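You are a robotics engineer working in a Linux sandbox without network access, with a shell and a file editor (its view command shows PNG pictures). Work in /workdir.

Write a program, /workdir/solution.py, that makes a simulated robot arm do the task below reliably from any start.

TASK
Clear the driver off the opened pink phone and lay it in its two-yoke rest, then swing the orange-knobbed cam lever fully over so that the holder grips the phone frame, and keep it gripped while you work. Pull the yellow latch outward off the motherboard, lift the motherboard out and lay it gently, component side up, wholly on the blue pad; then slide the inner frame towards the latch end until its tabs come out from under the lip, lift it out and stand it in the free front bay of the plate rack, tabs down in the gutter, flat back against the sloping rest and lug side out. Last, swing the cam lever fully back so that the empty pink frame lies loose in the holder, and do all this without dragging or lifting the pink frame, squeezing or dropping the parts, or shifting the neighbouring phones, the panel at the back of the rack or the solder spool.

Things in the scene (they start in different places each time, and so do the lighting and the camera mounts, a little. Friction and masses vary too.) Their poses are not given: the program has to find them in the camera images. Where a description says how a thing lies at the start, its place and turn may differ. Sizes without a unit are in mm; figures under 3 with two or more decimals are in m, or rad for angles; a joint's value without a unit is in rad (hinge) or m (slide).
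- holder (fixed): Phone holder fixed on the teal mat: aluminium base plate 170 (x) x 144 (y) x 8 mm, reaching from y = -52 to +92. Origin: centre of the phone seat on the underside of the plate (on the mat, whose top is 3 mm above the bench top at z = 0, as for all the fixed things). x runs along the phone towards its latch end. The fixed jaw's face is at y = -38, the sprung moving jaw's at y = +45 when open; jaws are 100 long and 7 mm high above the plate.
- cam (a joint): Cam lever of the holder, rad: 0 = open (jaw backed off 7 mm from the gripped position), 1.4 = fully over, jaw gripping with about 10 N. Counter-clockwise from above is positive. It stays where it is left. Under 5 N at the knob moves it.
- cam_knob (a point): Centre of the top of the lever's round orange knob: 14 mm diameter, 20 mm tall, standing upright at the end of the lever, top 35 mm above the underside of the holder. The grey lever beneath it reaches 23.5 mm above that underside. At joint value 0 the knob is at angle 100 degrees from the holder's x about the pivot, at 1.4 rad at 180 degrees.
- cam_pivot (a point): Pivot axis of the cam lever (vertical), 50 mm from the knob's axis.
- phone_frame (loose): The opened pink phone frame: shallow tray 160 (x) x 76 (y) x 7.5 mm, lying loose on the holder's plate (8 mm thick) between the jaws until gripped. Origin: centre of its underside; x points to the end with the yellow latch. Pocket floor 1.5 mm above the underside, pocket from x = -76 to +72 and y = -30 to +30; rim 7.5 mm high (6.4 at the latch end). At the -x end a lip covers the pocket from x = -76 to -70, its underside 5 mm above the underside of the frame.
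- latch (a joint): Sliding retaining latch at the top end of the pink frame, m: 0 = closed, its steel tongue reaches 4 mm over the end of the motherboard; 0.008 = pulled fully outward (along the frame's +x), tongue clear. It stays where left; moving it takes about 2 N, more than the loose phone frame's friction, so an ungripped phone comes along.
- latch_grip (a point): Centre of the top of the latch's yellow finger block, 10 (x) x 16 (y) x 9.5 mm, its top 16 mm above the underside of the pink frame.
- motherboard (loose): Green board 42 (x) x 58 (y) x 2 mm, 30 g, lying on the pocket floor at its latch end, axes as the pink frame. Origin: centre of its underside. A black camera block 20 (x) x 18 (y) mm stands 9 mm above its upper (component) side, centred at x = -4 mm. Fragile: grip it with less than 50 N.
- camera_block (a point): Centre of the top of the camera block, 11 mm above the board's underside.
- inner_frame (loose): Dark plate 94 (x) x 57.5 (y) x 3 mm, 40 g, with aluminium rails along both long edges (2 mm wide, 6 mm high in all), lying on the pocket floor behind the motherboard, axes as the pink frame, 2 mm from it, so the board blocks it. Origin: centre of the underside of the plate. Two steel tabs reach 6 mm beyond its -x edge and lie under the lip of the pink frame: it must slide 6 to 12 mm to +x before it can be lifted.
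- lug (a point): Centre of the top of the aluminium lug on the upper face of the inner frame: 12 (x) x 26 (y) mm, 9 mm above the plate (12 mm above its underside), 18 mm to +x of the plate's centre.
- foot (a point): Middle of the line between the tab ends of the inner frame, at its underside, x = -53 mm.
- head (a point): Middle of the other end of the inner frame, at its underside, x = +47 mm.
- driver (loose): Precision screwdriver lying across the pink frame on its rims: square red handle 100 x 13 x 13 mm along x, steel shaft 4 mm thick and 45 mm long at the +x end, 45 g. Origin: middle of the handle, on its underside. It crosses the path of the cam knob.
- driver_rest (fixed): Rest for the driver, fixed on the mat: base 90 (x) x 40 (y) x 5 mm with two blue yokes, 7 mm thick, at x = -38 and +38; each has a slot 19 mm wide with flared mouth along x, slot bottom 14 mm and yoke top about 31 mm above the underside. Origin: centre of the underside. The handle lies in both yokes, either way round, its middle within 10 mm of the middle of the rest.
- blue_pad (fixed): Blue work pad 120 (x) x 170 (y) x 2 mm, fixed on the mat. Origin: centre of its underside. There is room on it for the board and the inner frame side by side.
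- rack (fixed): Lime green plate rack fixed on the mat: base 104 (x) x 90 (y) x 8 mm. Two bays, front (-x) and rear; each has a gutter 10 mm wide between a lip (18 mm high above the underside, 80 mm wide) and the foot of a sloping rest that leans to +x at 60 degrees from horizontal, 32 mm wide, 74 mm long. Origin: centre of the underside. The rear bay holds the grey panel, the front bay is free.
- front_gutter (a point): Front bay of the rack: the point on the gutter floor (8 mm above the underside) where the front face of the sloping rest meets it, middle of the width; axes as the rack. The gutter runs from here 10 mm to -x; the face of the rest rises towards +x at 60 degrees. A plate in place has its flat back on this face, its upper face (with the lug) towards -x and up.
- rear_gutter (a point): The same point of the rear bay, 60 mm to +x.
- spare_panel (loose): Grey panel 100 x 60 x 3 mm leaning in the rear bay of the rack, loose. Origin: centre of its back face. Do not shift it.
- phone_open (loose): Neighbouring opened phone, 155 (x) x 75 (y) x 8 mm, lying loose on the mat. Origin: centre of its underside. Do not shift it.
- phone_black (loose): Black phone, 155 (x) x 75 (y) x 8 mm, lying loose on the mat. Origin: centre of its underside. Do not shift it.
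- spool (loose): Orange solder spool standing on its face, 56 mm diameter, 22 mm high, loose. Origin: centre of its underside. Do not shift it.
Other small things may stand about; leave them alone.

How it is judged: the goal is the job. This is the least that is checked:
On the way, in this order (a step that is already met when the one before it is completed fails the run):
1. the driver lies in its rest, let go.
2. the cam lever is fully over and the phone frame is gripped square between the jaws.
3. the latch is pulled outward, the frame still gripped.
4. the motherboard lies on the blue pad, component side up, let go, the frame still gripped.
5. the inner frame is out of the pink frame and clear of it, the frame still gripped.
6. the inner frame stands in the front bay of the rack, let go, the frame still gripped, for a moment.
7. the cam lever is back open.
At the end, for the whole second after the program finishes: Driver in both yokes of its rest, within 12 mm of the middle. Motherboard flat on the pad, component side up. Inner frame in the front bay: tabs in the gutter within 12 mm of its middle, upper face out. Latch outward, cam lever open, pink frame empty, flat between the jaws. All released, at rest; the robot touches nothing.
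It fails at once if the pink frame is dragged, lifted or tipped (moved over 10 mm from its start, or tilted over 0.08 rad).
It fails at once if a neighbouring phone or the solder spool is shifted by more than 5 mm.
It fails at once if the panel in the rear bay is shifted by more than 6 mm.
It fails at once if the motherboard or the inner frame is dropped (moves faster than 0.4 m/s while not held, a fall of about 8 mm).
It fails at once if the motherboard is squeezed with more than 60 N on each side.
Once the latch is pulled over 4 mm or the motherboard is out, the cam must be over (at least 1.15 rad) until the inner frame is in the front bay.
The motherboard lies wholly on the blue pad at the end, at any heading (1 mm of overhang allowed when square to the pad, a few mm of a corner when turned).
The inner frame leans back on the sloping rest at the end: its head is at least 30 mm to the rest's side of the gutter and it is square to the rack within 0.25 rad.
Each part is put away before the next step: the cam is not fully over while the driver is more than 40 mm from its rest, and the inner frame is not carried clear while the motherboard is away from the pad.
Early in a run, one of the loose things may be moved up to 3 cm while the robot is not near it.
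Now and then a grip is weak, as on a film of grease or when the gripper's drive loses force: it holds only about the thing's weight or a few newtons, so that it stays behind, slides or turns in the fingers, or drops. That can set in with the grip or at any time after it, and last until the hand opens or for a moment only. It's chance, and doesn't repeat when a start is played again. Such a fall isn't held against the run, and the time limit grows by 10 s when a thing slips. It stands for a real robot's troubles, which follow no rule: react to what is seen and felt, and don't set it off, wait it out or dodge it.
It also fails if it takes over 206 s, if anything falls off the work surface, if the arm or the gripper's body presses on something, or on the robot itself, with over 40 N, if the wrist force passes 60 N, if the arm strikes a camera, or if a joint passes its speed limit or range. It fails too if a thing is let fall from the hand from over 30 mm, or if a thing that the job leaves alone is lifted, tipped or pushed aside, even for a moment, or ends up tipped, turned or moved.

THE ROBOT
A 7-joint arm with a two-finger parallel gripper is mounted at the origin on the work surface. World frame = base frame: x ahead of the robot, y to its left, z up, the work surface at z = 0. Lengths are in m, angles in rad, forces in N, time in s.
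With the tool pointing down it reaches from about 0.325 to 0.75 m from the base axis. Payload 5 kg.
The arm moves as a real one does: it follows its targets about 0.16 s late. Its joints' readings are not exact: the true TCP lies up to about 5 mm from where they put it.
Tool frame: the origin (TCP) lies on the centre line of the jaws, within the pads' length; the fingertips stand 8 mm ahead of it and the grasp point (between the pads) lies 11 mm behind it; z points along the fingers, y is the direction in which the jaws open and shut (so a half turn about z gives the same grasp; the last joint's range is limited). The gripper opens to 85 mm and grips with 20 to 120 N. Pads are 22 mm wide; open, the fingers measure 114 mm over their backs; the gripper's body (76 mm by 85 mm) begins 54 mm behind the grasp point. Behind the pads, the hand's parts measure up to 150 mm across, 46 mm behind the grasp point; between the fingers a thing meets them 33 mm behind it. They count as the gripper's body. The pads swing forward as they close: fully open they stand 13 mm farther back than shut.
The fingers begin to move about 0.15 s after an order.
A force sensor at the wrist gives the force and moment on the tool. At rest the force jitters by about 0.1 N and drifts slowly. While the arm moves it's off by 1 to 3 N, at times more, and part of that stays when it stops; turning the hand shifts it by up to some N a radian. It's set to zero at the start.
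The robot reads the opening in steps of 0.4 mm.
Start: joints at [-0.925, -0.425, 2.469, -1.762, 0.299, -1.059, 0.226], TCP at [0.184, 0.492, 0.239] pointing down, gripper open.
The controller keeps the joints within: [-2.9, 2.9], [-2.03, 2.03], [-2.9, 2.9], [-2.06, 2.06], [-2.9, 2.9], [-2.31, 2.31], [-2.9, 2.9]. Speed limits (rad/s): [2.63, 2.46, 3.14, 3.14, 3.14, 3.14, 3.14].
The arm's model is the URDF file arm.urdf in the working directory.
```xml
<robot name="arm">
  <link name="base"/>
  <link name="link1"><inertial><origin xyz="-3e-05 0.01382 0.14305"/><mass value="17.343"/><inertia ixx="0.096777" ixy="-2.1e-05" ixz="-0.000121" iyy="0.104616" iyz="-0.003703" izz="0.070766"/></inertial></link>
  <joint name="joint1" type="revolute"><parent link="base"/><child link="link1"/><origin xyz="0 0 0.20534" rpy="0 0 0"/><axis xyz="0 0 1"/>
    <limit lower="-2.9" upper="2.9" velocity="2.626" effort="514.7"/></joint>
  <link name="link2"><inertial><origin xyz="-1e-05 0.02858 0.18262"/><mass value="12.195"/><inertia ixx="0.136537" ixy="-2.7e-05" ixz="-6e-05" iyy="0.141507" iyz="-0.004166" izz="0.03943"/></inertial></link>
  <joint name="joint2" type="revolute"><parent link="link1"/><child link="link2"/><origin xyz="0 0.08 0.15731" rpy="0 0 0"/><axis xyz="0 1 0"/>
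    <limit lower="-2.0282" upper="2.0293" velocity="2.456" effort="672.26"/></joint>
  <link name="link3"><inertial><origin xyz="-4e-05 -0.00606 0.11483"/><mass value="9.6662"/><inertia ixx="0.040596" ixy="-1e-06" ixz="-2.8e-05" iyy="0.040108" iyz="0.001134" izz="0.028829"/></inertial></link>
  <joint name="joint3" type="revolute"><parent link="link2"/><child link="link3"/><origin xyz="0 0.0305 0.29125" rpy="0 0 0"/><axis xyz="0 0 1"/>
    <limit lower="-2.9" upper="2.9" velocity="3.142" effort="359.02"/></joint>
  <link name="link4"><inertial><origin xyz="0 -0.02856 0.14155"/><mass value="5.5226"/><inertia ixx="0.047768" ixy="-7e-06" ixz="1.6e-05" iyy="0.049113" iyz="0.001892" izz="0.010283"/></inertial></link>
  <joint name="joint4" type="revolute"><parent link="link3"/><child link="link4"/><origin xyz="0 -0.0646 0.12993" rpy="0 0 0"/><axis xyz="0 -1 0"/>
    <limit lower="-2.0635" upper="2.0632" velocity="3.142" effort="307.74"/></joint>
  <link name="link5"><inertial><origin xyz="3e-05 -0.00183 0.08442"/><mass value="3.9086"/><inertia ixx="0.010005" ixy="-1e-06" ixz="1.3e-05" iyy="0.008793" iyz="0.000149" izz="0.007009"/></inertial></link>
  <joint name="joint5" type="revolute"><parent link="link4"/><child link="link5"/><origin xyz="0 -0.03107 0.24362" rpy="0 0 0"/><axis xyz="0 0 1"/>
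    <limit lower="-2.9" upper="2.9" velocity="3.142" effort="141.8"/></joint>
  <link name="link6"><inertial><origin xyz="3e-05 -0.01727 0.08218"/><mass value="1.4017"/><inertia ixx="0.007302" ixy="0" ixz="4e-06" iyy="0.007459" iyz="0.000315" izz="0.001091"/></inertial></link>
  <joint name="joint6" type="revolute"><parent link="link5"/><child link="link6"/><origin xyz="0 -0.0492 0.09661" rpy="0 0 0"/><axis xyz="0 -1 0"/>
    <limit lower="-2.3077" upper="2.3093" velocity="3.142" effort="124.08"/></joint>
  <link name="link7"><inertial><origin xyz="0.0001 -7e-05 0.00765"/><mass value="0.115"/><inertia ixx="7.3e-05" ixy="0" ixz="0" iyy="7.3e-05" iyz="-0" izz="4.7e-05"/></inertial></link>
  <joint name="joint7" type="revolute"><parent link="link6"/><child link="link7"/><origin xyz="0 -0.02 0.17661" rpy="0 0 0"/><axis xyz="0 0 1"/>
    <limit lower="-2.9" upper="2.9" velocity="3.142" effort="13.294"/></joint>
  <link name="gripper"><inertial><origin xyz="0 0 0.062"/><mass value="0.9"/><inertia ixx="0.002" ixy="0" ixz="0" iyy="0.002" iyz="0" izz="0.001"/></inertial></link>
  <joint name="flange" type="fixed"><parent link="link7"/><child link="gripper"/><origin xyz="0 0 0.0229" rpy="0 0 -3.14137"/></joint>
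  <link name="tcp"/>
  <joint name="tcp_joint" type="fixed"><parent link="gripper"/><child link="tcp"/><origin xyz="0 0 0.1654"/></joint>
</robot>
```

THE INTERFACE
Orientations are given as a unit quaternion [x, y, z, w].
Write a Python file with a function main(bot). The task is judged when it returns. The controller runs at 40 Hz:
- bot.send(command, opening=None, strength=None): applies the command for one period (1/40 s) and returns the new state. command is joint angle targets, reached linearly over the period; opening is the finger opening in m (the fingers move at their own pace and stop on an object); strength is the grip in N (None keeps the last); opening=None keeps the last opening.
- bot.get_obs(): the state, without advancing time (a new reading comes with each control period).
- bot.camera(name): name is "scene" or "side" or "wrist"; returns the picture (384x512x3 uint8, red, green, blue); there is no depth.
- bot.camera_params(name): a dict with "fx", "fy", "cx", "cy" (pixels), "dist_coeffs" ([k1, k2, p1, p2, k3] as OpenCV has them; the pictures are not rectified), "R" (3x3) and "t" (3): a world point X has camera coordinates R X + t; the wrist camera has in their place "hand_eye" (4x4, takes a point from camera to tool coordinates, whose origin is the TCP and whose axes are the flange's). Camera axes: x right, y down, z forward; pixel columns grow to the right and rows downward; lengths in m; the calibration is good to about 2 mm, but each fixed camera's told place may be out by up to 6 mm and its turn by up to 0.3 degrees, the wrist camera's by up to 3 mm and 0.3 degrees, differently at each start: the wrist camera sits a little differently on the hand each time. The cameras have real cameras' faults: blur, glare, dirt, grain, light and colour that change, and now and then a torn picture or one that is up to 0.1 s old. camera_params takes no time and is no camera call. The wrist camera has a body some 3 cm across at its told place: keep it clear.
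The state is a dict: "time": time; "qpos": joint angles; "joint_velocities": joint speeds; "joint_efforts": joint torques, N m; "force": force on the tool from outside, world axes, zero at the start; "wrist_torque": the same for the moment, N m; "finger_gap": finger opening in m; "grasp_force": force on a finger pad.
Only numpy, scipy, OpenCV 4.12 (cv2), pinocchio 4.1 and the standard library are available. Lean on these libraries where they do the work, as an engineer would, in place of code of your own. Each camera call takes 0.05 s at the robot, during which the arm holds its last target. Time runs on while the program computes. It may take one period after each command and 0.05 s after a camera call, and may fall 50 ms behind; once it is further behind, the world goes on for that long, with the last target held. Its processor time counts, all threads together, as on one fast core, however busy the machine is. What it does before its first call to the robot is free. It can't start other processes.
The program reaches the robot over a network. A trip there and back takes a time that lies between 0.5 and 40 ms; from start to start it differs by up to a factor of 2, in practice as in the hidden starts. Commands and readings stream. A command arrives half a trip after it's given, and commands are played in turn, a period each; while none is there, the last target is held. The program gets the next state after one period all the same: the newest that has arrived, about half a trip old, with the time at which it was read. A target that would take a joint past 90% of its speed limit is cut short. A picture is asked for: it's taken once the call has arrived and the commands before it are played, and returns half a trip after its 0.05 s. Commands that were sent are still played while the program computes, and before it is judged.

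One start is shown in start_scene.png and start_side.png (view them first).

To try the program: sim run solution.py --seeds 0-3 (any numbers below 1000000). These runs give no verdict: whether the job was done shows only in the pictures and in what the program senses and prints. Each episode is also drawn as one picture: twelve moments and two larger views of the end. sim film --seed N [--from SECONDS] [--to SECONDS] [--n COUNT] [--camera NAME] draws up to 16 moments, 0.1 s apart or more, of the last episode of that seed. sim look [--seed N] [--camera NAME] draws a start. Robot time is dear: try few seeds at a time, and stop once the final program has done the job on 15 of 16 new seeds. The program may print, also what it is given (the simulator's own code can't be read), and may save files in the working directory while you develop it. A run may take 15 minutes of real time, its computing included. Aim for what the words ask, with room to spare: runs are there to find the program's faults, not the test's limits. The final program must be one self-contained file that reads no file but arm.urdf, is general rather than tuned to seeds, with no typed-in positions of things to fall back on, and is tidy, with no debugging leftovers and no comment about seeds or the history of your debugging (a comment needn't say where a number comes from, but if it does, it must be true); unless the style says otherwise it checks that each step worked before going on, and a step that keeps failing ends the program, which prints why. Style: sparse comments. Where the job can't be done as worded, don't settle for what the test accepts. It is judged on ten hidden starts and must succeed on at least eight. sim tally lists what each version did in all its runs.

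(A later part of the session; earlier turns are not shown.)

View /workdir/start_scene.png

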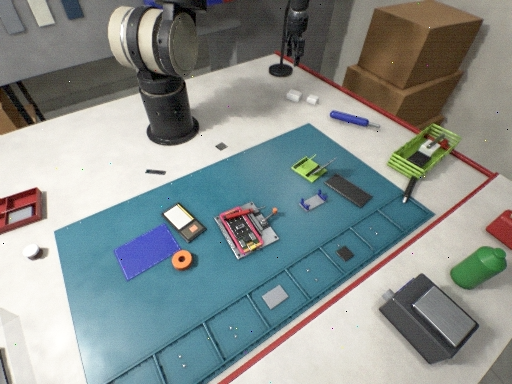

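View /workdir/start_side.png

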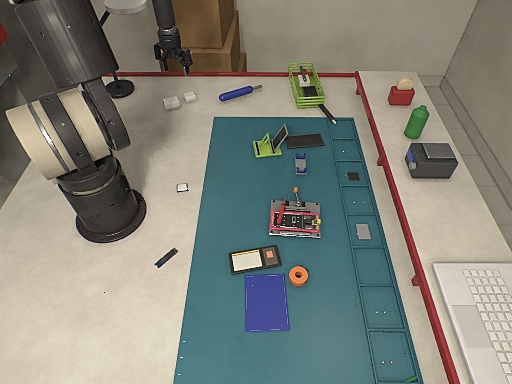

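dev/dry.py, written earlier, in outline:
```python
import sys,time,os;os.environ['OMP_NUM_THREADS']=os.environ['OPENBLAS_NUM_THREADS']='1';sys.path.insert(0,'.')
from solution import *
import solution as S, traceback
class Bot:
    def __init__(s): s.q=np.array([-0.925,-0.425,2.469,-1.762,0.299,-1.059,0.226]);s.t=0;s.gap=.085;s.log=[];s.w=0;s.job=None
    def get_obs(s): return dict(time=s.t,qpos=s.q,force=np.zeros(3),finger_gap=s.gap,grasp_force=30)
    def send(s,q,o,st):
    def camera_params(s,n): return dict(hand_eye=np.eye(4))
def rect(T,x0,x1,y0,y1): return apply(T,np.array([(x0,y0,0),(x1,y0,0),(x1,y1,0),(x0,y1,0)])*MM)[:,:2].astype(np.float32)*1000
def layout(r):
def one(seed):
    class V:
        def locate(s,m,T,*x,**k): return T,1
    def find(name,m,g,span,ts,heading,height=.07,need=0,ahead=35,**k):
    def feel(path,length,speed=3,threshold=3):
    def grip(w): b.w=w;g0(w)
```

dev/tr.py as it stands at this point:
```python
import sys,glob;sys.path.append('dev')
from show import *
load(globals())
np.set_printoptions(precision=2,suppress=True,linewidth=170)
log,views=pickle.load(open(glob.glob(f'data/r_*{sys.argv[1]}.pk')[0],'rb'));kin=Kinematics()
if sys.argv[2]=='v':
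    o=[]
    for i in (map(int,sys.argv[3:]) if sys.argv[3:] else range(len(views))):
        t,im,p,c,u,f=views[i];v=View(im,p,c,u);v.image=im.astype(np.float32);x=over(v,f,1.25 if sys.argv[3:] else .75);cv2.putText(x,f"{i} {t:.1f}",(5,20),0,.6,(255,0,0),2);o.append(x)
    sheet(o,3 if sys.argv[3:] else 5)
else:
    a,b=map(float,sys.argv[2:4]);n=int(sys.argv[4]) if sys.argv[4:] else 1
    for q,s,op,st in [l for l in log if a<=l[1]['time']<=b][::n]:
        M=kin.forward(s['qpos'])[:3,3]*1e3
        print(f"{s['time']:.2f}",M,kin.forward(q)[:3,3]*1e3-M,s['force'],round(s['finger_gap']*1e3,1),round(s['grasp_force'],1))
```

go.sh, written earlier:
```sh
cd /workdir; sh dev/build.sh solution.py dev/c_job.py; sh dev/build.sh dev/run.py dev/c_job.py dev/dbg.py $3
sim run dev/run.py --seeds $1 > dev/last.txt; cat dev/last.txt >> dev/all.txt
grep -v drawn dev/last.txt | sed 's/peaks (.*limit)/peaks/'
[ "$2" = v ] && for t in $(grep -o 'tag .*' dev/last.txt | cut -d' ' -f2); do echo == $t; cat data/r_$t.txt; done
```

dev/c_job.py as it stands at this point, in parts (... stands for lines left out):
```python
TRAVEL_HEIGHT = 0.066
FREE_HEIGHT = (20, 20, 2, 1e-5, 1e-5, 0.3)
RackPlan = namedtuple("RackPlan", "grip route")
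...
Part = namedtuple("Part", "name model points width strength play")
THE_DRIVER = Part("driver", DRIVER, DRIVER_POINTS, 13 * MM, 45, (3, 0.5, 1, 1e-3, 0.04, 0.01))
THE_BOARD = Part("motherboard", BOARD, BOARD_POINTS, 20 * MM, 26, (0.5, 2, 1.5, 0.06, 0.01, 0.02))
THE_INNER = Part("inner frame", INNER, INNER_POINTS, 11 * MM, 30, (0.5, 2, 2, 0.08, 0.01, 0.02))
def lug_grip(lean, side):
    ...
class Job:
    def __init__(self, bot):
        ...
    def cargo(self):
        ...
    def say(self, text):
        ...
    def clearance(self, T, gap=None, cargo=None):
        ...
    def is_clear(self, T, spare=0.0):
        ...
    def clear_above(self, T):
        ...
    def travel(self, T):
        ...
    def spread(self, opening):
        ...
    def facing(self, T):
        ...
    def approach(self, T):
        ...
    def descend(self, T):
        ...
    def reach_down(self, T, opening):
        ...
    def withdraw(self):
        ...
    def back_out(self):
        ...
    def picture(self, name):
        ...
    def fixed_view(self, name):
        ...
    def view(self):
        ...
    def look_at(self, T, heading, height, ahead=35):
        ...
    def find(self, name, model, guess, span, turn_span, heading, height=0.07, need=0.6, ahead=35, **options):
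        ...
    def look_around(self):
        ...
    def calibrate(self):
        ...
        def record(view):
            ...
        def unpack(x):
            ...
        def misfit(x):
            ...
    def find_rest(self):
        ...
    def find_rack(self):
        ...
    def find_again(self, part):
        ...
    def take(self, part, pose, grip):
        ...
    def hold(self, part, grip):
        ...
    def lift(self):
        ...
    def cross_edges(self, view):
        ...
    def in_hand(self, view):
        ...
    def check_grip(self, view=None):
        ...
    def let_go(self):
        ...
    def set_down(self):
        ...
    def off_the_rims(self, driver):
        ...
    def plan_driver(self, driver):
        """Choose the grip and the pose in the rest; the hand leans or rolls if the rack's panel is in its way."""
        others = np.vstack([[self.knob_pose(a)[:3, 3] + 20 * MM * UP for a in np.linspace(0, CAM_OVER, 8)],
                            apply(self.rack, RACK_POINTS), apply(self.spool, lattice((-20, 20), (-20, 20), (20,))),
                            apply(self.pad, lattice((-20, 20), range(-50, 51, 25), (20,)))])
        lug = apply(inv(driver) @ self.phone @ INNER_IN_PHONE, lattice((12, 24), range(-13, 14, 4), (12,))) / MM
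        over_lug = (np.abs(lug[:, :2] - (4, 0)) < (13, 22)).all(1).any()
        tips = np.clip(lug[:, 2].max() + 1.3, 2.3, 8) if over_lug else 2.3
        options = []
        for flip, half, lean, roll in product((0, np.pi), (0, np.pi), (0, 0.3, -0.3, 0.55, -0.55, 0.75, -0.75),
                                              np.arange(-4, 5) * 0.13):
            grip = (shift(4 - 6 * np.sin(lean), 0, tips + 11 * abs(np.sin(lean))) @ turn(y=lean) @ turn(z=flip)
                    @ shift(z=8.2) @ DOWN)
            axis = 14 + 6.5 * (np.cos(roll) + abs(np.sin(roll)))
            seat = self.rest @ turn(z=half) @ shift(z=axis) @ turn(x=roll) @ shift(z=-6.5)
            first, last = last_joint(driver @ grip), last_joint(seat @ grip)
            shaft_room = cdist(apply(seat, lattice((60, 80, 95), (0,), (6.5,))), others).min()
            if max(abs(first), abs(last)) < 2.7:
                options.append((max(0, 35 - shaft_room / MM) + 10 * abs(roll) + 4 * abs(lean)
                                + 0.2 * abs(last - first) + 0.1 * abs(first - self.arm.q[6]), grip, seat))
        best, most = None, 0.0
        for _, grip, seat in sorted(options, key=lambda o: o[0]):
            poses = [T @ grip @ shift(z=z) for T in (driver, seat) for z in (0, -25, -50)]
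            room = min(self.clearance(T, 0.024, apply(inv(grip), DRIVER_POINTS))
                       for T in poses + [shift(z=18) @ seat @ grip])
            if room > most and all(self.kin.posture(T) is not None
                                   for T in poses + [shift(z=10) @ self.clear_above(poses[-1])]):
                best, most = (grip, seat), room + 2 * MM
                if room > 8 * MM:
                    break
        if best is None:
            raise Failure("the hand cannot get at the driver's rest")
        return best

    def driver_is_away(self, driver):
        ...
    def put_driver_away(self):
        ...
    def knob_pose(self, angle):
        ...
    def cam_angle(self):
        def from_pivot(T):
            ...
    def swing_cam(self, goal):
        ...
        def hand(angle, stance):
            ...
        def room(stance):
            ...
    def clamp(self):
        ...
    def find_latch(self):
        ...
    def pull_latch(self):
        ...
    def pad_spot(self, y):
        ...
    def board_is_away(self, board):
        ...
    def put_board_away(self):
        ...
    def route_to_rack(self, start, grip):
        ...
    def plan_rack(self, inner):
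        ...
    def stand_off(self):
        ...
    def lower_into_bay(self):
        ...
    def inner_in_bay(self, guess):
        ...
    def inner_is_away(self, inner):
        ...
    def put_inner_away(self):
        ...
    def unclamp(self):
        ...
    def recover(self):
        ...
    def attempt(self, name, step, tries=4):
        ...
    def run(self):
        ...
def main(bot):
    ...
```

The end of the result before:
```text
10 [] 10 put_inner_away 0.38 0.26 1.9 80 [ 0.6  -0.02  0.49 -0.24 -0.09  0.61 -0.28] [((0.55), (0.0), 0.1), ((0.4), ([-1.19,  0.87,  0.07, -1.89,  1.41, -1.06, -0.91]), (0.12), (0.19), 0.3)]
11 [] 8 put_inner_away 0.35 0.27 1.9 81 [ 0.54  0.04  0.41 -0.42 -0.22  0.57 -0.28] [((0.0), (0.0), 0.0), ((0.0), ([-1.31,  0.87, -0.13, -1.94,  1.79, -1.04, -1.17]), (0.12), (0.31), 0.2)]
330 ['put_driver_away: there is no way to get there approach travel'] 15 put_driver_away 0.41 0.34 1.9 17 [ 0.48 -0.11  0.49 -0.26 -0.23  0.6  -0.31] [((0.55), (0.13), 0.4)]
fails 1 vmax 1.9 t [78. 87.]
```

```bash
cd /workdir; sed -i 's/shift(z=10) @ self.clear_above(poses/shift(z=25) @ self.clear_above(poses/' dev/c_job.py; sh dev/go.sh 55,100-104; python3 -c "
import sys;sys.path.append('dev');import dry;print(dry.one(330))"
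```

```text
seed 55: ran (141.27 s, 2.19 s of it while the program computed)
  peaks: {'wrist_N': 15.17, 'joint_speed': 0.59}
  printed:
      43.5 s  driver in its rest, 0.1 mm from the middle
      57.8 s  cam at 1.42 rad
      69.9 s  latch pulled from 0.1 to 8.6 mm
      85.9 s  motherboard on the pad, 26 mm inside its edge
      93.7 s  inner frame: the grip is weak
     124.1 s  inner frame in the front bay, 0.3 mm from the middle, 0.03 rad off square
     139.6 s  cam at -0.04 rad
     139.6 s  done
    tag 61_-6_46289 weak [93]
seed 100: ran (148.91 s, 2.37 s of it while the program computed)
  peaks: {'wrist_N': 17.14, 'joint_speed': 0.59}
  printed:
      37.2 s  driver in its rest, 0.3 mm from the middle
      50.2 s  cam at 1.41 rad
      62.6 s  latch pulled from -0.0 to 8.2 mm
      80.2 s  motherboard on the pad, 27 mm inside its edge
      89.1 s  inner frame: the grip is weak
     101.2 s  inner frame: the grip is weak
     131.0 s  inner frame in the front bay, 1.7 mm from the middle, 0.03 rad off square
     147.2 s  cam at -0.03 rad
     147.2 s  done
    tag 62_1_62103 weak [71, 72, 73, 74, 75, 76, 77, 78, 89, 101]
seed 101: ran (123.7 s, 1.45 s of it while the program computed)
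  peaks: {'wrist_N': 16.86, 'joint_speed': 0.59}
  printed:
      38.5 s  driver in its rest, 0.4 mm from the middle
      51.4 s  cam at 1.42 rad
      63.7 s  latch pulled from -0.7 to 7.8 mm
      79.8 s  motherboard on the pad, 26 mm inside its edge
     106.0 s  inner frame in the front bay, 1.9 mm from the middle, 0.02 rad off square
     122.0 s  cam at -0.03 rad
     122.0 s  done
    tag 61_-4_5629 weak []
seed 102: ran (121.95 s, 1.32 s of it while the program computed)
  peaks: {'wrist_N': 20.27, 'joint_speed': 0.63}
  printed:
      39.0 s  driver in its rest, 0.1 mm from the middle
      51.9 s  cam at 1.42 rad
      64.7 s  latch pulled from -0.5 to 7.8 mm
      80.3 s  motherboard on the pad, 26 mm inside its edge
     105.4 s  inner frame in the front bay, 1.1 mm from the middle, 0.02 rad off square
     120.3 s  cam at -0.06 rad
     120.3 s  done
    tag 50_8_10289 weak []
seed 103: ran (131.26 s, 1.75 s of it while the program computed)
  peaks: {'wrist_N': 18.25, 'joint_speed': 0.6}
  printed:
      38.8 s  driver in its rest, 0.0 mm from the middle
      51.3 s  cam at 1.41 rad
      63.2 s  latch pulled from -0.6 to 7.9 mm
      78.9 s  motherboard on the pad, 26 mm inside its edge
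      86.4 s  inner frame: the grip is weak
     114.6 s  inner frame in the front bay, 0.3 mm from the middle, 0.03 rad off square
     129.6 s  cam at -0.04 rad
     129.6 s  done
    tag 53_0_73526 weak [86]
seed 104: ran (119.97 s, 1.25 s of it while the program computed)
  peaks: {'wrist_N': 16.51, 'joint_speed': 0.59}
  printed:
      36.0 s  driver in its rest, 0.3 mm from the middle
      49.1 s  cam at 1.42 rad
      61.2 s  latch pulled from -0.5 to 7.9 mm
      77.2 s  motherboard on the pad, 26 mm inside its edge
     102.1 s  inner frame in the front bay, 1.2 mm from the middle, 0.02 rad off square
     118.3 s  cam at -0.04 rad
     118.3 s  done
    tag 56_0_44762 weak []
6 run
(330, ['put_driver_away: there is no way to get there approach travel'], 15, 'put_driver_away', np.float64(0.41), np.float64(0.34), np.float64(1.9), 17, array([ 0.48, -0.11,  0.49, -0.26, -0.23,  0.6 , -0.31]), [(np.float64(0.55), np.float64(0.13), 0.3)])
```

```bash
cd /workdir; python3 dev/tr.py 46289 92.9 94 2; echo; python3 dev/tr.py 73526 85.7 86.6 2; echo; python3 dev/tr.py 62103 88.4 89.3 2; echo;python3 dev/tr.py 62103 100.5 101.4 2; echo; python3 dev/tr.py 62103 70.5 79 10; grep -h "cross\|in_hand" data/r_*{46289,62103,5629}.txt; sed -n '/latch pulled/,/plan/p' data/r_*62103.txt
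```

```text
92.92 [610.67 -61.88  28.99] [ 0.56  0.57 -1.83] [-4.7   1.14 -0.27] 21.9 0.0
92.97 [610.86 -61.51  28.16] [ 0.38  0.21 -1.04] [-4.83  1.18 -0.24] 21.9 0.0
93.02 [611.04 -61.29  27.73] [ 0.2  -0.01 -0.61] [-5.18  0.95 -0.08] 21.9 0.0
93.07 [611.21 -61.22  27.6 ] [ 0.02 -0.09 -0.48] [-5.09  1.2  -0.05] 21.9 0.0
93.12 [611.35 -61.25  27.59] [-0.12 -0.05 -0.47] [-4.84  1.07 -0.01] 21.9 0.0
93.17 [611.43 -61.3   27.59] [-0.2   0.   -0.47] [-4.98  1.01  0.03] 21.9 0.0
93.22 [611.46 -61.33  27.58] [-0.23 -0.03 -0.17] [-4.87  1.12  0.04] 21.9 0.0
93.27 [611.46 -61.34  27.57] [-0.23 -0.02 -0.16] [-4.94  1.19  0.04] 21.9 0.0
93.32 [611.46 -61.34  27.57] [-0.23 -0.02 -0.15] [-4.88  1.07 -0.03] 21.9 0.0
93.37 [611.46 -61.35  27.57] [-0.23 -0.02 -0.16] [-4.89  1.15 -0.03] 20.7 0.0
93.42 [611.45 -61.34  27.57] [-0.22 -0.02 -0.16] [-6.32  1.04  0.43] 13.5 0.5
93.47 [611.47 -61.35  27.59] [-0.24 -0.01 -0.17] [-5.71  0.9   8.  ] 11.1 22.3
93.52 [611.47 -61.36  27.59] [-0.24 -0.   -0.18] [-5.79  1.38  6.97] 11.1 22.2
93.57 [611.47 -61.36  27.59] [-0.24 -0.   -0.18] [-5.72  1.36  7.12] 11.1 22.2
93.62 [611.47 -61.36  27.59] [-0.24 -0.   -0.18] [-5.72  1.4   7.08] 11.1 22.2
93.67 [611.45 -61.36  27.57] [-0.22 -0.01 -0.16] [-4.9   0.96 -0.11] 11.1 21.6
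93.72 [611.44 -61.36  27.57] [-0.21 -0.01 -0.15] [-4.96  1.03 -0.26] 11.9 5.5
93.95 [611.44 -61.35  27.56] [-0.22 -0.01 -0.15] [-4.86  1.15  0.1 ] 11.9 1.6
94.00 [611.44 -61.35  27.56] [-0.21 -0.01 -0.15] [-4.89  1.16  0.09] 11.9 1.6

85.72 [534.47   4.77  29.23] [-0.03  0.04 -0.48] [-4.82 -0.43 -0.71] 21.9 0.0
85.77 [534.58   4.73  29.17] [-0.13  0.08 -0.42] [-4.98 -0.46 -0.25] 21.9 0.0
85.82 [534.64   4.7   29.14] [-0.2   0.11 -0.4 ] [-5.11 -0.63 -0.44] 21.9 0.0
85.87 [534.67   4.7   29.12] [-0.2  0.  -0.1] [-5.3  -0.57 -0.23] 21.9 0.0
85.92 [534.67   4.7   29.11] [-0.2   0.   -0.09] [-5.26 -0.56 -0.43] 21.9 0.0
85.97 [534.67   4.7   29.1 ] [-0.2   0.   -0.08] [-5.17 -0.56 -0.32] 21.9 0.0
86.02 [534.67   4.7   29.11] [-0.2   0.   -0.09] [-5.18 -0.65 -0.47] 20.7 0.0
86.07 [534.66   4.69  29.11] [-0.19  0.   -0.09] [-6.49 -0.88  0.06] 13.5 0.8
86.12 [534.68   4.69  29.12] [-0.21  0.01 -0.1 ] [-5.82 -2.21  7.78] 10.7 22.0
86.17 [534.68   4.68  29.12] [-0.21  0.01 -0.1 ] [-5.99 -1.79  7.08] 10.7 22.0
86.22 [534.68   4.68  29.12] [-0.21  0.01 -0.1 ] [-6.   -1.84  7.19] 10.7 22.0
86.27 [534.68   4.68  29.13] [-0.21  0.02 -0.11] [-6.   -1.89  7.18] 10.7 22.0
86.32 [534.68   4.69  29.11] [-0.21  0.01 -0.09] [-4.89 -0.58 -0.86] 10.7 21.5
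86.37 [534.67   4.69  29.11] [-0.2   0.01 -0.09] [-5.14 -0.54 -0.67] 11.9 5.3
86.60 [534.67   4.7   29.1 ] [-0.2   0.   -0.08] [-5.13 -0.54 -0.33] 11.9 1.4

88.42 [627.96  18.91  30.47] [-0.08 -0.31 -0.59] [0.45 1.58 1.65] 21.9 0.0
88.47 [628.01  18.87  30.33] [-0.13 -0.27 -0.46] [0.36 1.28 1.81] 21.9 0.0
88.52 [628.05  18.87  30.26] [-0.17 -0.27 -0.38] [0.52 1.45 1.94] 21.9 0.0
88.57 [628.06  18.87  30.21] [-0.16 -0.1  -0.08] [0.5  1.44 1.83] 21.9 0.0
88.62 [628.05  18.86  30.18] [-0.15 -0.09 -0.06] [0.54 1.41 1.95] 21.9 0.0
88.67 [628.05  18.86  30.18] [-0.15 -0.09 -0.06] [0.48 1.41 1.95] 21.9 0.0
88.72 [628.05  18.86  30.18] [-0.15 -0.09 -0.06] [0.42 1.33 1.93] 20.7 0.0
88.77 [628.05  18.86  30.18] [-0.15 -0.1  -0.06] [0.36 1.33 1.91] 13.5 0.0
88.82 [628.06  18.85  30.2 ] [-0.15 -0.08 -0.08] [0.07 2.28 5.55] 10.7 21.8
88.87 [628.06  18.83  30.21] [-0.16 -0.07 -0.09] [0.23 2.1  4.89] 10.7 21.7
88.92 [628.06  18.84  30.21] [-0.16 -0.07 -0.09] [0.19 2.09 4.86] 10.7 21.7
88.97 [628.06  18.84  30.22] [-0.16 -0.07 -0.09] [0.1  2.22 4.86] 10.7 21.7
89.02 [628.06  18.83  30.21] [-0.16 -0.07 -0.09] [0.28 1.93 3.81] 10.7 21.7
89.07 [628.04  18.83  30.18] [-0.14 -0.07 -0.06] [0.53 1.28 1.91] 11.5 5.8
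89.30 [627.96  18.79  30.01] [-0.06 -0.02  0.11] [0.54 1.39 2.11] 11.9 1.8

100.52 [628.31  19.14  31.74] [ 0.02 -0.55 -0.62] [0.6  1.39 2.13] 21.9 0.0
100.57 [628.33  18.94  31.53] [ 0.01 -0.36 -0.41] [0.59 1.28 2.32] 21.9 0.0
100.62 [628.3   18.78  31.33] [ 0.03 -0.19 -0.21] [0.6  1.17 2.01] 21.9 0.0
100.67 [628.27  18.66  31.19] [ 0.06 -0.07 -0.07] [0.81 1.23 1.96] 21.9 0.0
100.72 [628.26  18.6   31.11] [ 0.07 -0.01  0.01] [0.55 1.23 1.95] 21.9 0.0
100.77 [628.27  18.58  31.08] [0.08 0.18 0.29] [0.49 1.12 1.96] 21.9 0.0
100.82 [628.28  18.58  31.08] [0.08 0.18 0.28] [0.41 1.25 2.08] 21.9 0.0
100.87 [628.28  18.58  31.08] [0.07 0.18 0.28] [0.45 1.26 2.06] 21.9 0.0
100.92 [628.28  18.58  31.09] [0.07 0.18 0.28] [0.48 1.25 2.04] 17.1 0.0
100.97 [628.29  18.57  31.11] [0.06 0.19 0.26] [-0.16  1.46  5.17] 10.3 23.1
101.02 [628.32  18.54  31.12] [0.04 0.21 0.24] [0.25 1.59 3.81] 10.3 20.6
101.07 [628.32  18.55  31.12] [0.04 0.21 0.25] [0.3  1.55 3.83] 10.3 20.6
101.12 [628.32  18.54  31.12] [0.04 0.21 0.24] [0.35 1.57 3.82] 10.3 20.6
101.17 [628.32  18.55  31.12] [0.04 0.21 0.25] [0.23 1.55 3.8 ] 10.3 20.6
101.22 [628.32  18.54  31.12] [0.04 0.21 0.25] [0.25 1.62 3.92] 10.3 20.6

70.52 [ 601.01 -162.26   64.  ] [-34.85 -46.25   0.08] [-2.31  7.19  0.54] 18.7 27.0
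70.77 [ 543.69 -234.61   65.19] [-41.26 -37.21  -0.46] [-2.17  6.32 -0.3 ] 18.7 27.0
71.02 [ 479.28 -291.35   66.25] [-37.94 -23.39  -0.93] [-0.33  4.31 -1.32] 18.7 27.0
71.27 [ 422.87 -326.89   67.08] [-25.99 -10.89  -1.33] [-2.    6.41  0.3 ] 19.5 8.1
71.52 [ 386.59 -344.07   67.41] [-11.19  -2.71  -1.45] [-2.46  6.41  0.55] 19.5 8.1
71.77 [ 373.7  -347.45   65.96] [-2.05 -0.78  0.04] [-2.38  6.27 -0.26] 19.5 8.1
72.02 [ 372.25 -347.47   65.56] [-0.6  -0.76  0.44] [-2.85  6.43 -0.28] 19.5 8.1
72.45 [ 371.93 -348.35   65.91] [-0.28  0.13 -3.23] [-2.5   6.36 -0.28] 19.5 8.1
72.70 [ 372.28 -348.58   59.13] [ -0.63   0.36 -10.38] [-2.79  6.34 -0.56] 19.5 8.1
72.95 [ 371.05 -348.07   41.24] [ 0.6  -0.15 -9.61] [-1.69  7.54  0.05] 19.5 8.1
73.20 [ 370.78 -348.04   26.64] [ 0.86 -0.19 -3.64] [-2.64  6.38 -0.52] 19.5 8.1
73.45 [ 371.62 -348.22   22.89] [ 0.02 -0.   -0.39] [-2.7   6.69 -0.31] 19.5 8.1
73.70 [ 371.83 -348.38   22.87] [-0.18  0.16 -0.37] [-2.8   6.57 -0.18] 19.5 8.1
73.95 [ 371.9  -348.44   22.79] [-0.26  0.22 -0.79] [-2.79  6.62 -0.18] 19.5 8.1
74.20 [ 371.66 -348.24   21.84] [-0.01  0.02 -0.35] [-2.7   6.41  0.1 ] 19.5 8.1
74.45 [ 371.65 -348.22   21.31] [-0.    0.   -0.31] [-2.72  6.23  0.17] 19.5 8.1
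74.70 [ 371.62 -348.27   20.85] [ 0.02  0.05 -0.35] [-2.86  6.29 -0.02] 19.5 8.1
74.95 [ 371.65 -348.2    20.31] [-0.01 -0.02 -0.31] [-2.75  6.37 -0.1 ] 19.5 8.1
75.20 [ 371.67 -348.2    19.83] [-0.02 -0.02 -0.33] [-2.66  6.28  0.13] 19.5 8.1
75.45 [ 371.67 -348.2    19.32] [-0.02 -0.03 -0.32] [-2.84  6.21  0.2 ] 19.5 8.1
75.70 [ 371.67 -348.2    18.81] [-0.03 -0.03 -0.32] [-2.97  6.22  0.11] 19.5 8.1
75.95 [ 371.68 -348.19   18.31] [-0.03 -0.03 -0.31] [-2.88  6.62  0.09] 19.5 8.1
76.20 [ 371.68 -348.19   17.82] [-0.04 -0.03 -0.32] [-3.15  6.35  1.01] 19.5 8.2
76.45 [ 371.71 -348.27   17.36] [-0.07  0.05 -0.36] [-3.07  6.5   1.18] 19.5 8.4
76.70 [ 371.66 -348.22   16.82] [-0.01 -0.   -0.32] [-2.58  6.67  1.18] 19.5 8.7
76.95 [ 371.64 -348.23   16.32] [ 0.    0.01 -0.32] [-2.36  6.62  0.81] 19.5 9.0
77.20 [ 371.64 -348.21   15.81] [ 0.   -0.02 -0.31] [-2.42  6.42  0.89] 19.9 8.2
77.45 [ 371.64 -348.22   15.31] [ 0.   -0.   -0.31] [-2.44  6.64  0.97] 19.9 8.1
77.70 [ 371.62 -348.27   14.85] [ 0.02  0.05 -0.35] [-2.39  6.92  7.3 ] 19.9 10.1
77.95 [ 371.67 -348.41   14.97] [-0.03  0.19  0.18] [-2.6   6.23 -0.16] 19.9 2.9
78.20 [ 371.57 -348.34   14.97] [0.07 0.11 0.17] [-2.4   6.18  0.51] 19.9 8.0
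78.45 [ 371.51 -348.3    15.04] [0.14 0.07 0.12] [-2.5   6.09  0.19] 31.0 0.0
78.70 [ 370.68 -347.8    16.65] [ 0.96 -0.42 10.84] [-2.28  6.25 -0.11] 31.0 0.0
78.95 [ 370.91 -347.77   38.04] [ 0.73 -0.45 18.09] [-2.74  5.73  0.5 ] 31.0 0.0
  29.4  v 11 cross 14  22
  30.8  v 12 cross 11 11 44
  33.7  v 13 cross 11 9 44
  74.8  v 21 cross 28  22
  76.1  v 22 cross 28 21 26
  79.4  v 23 cross 28 27 26
  93.9  v 27 cross 30  5
 107.2  v 31 cross 29 26 21
 108.7  v 32 cross 29 29 21
 110.0  v 33 cross 27 27 33
 115.6  v 35 cross 23 23 33
  27.7  v 11 cross 17  24
  29.1  v 12 cross 17 17 46
  31.8  v 13 cross 17 16 46
  67.4  v 21 cross 24  22
  68.7  v 22 cross 24 22 27
  72.2  v 23 cross 28 24 8
  89.2  v 27 cross 32  6
 101.4  v 31 cross 33 29 7
 113.6  v 35 cross 33 32 20
 115.1  v 36 cross 33 32 20
 116.4  v 37 cross 32 29 29
 121.3  v 39 cross 31 30 29
  29.1  v 11 cross 17  23
  30.4  v 12 cross 17 17 47
  33.1  v 13 cross 17 17 47
  68.7  v 21 cross 27  23
  70.0  v 22 cross 27 27 26
  73.3  v 23 cross 27 27 26
  89.0  v 27 cross 32  21
  90.6  v 28 cross 33 32 22
  92.0  v 29 cross 33 32 29
  96.8  v 31 cross 33 32 29
  62.8 latch pulled from -0.0 to 8.2 mm
  64.9  v 20 locate BOARD [ 0.34 -0.99  0.    0.   -0.   -0.13] 0.89
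  67.1    grip 19.1 22.0 [-0.17 -0.   -0.31] 9.3
  67.4  v 21 cross 24  22
  68.7  v 22 cross 24 22 27
  72.2  v 23 cross 28 24 8
  78.0    feel 7.65 of 10 peak 9.5
  80.4  v 24 locate BOARD [-0.11  0.79  0.    0.   -0.   -0.2 ] 0.96
  80.4 motherboard on the pad, 27 mm inside its edge
  82.7  v 25 locate RACK [ 4.24  0.8   0.29  0.   -0.    0.22] 0.98
  83.0 plan (array([ 18.  ,  -1.02,  17.38, 107.68, 107.68, -33.31]), array([ 1.47,  1.12, -0.22, -1.71, -0.88, -1.16,  0.85]))
```

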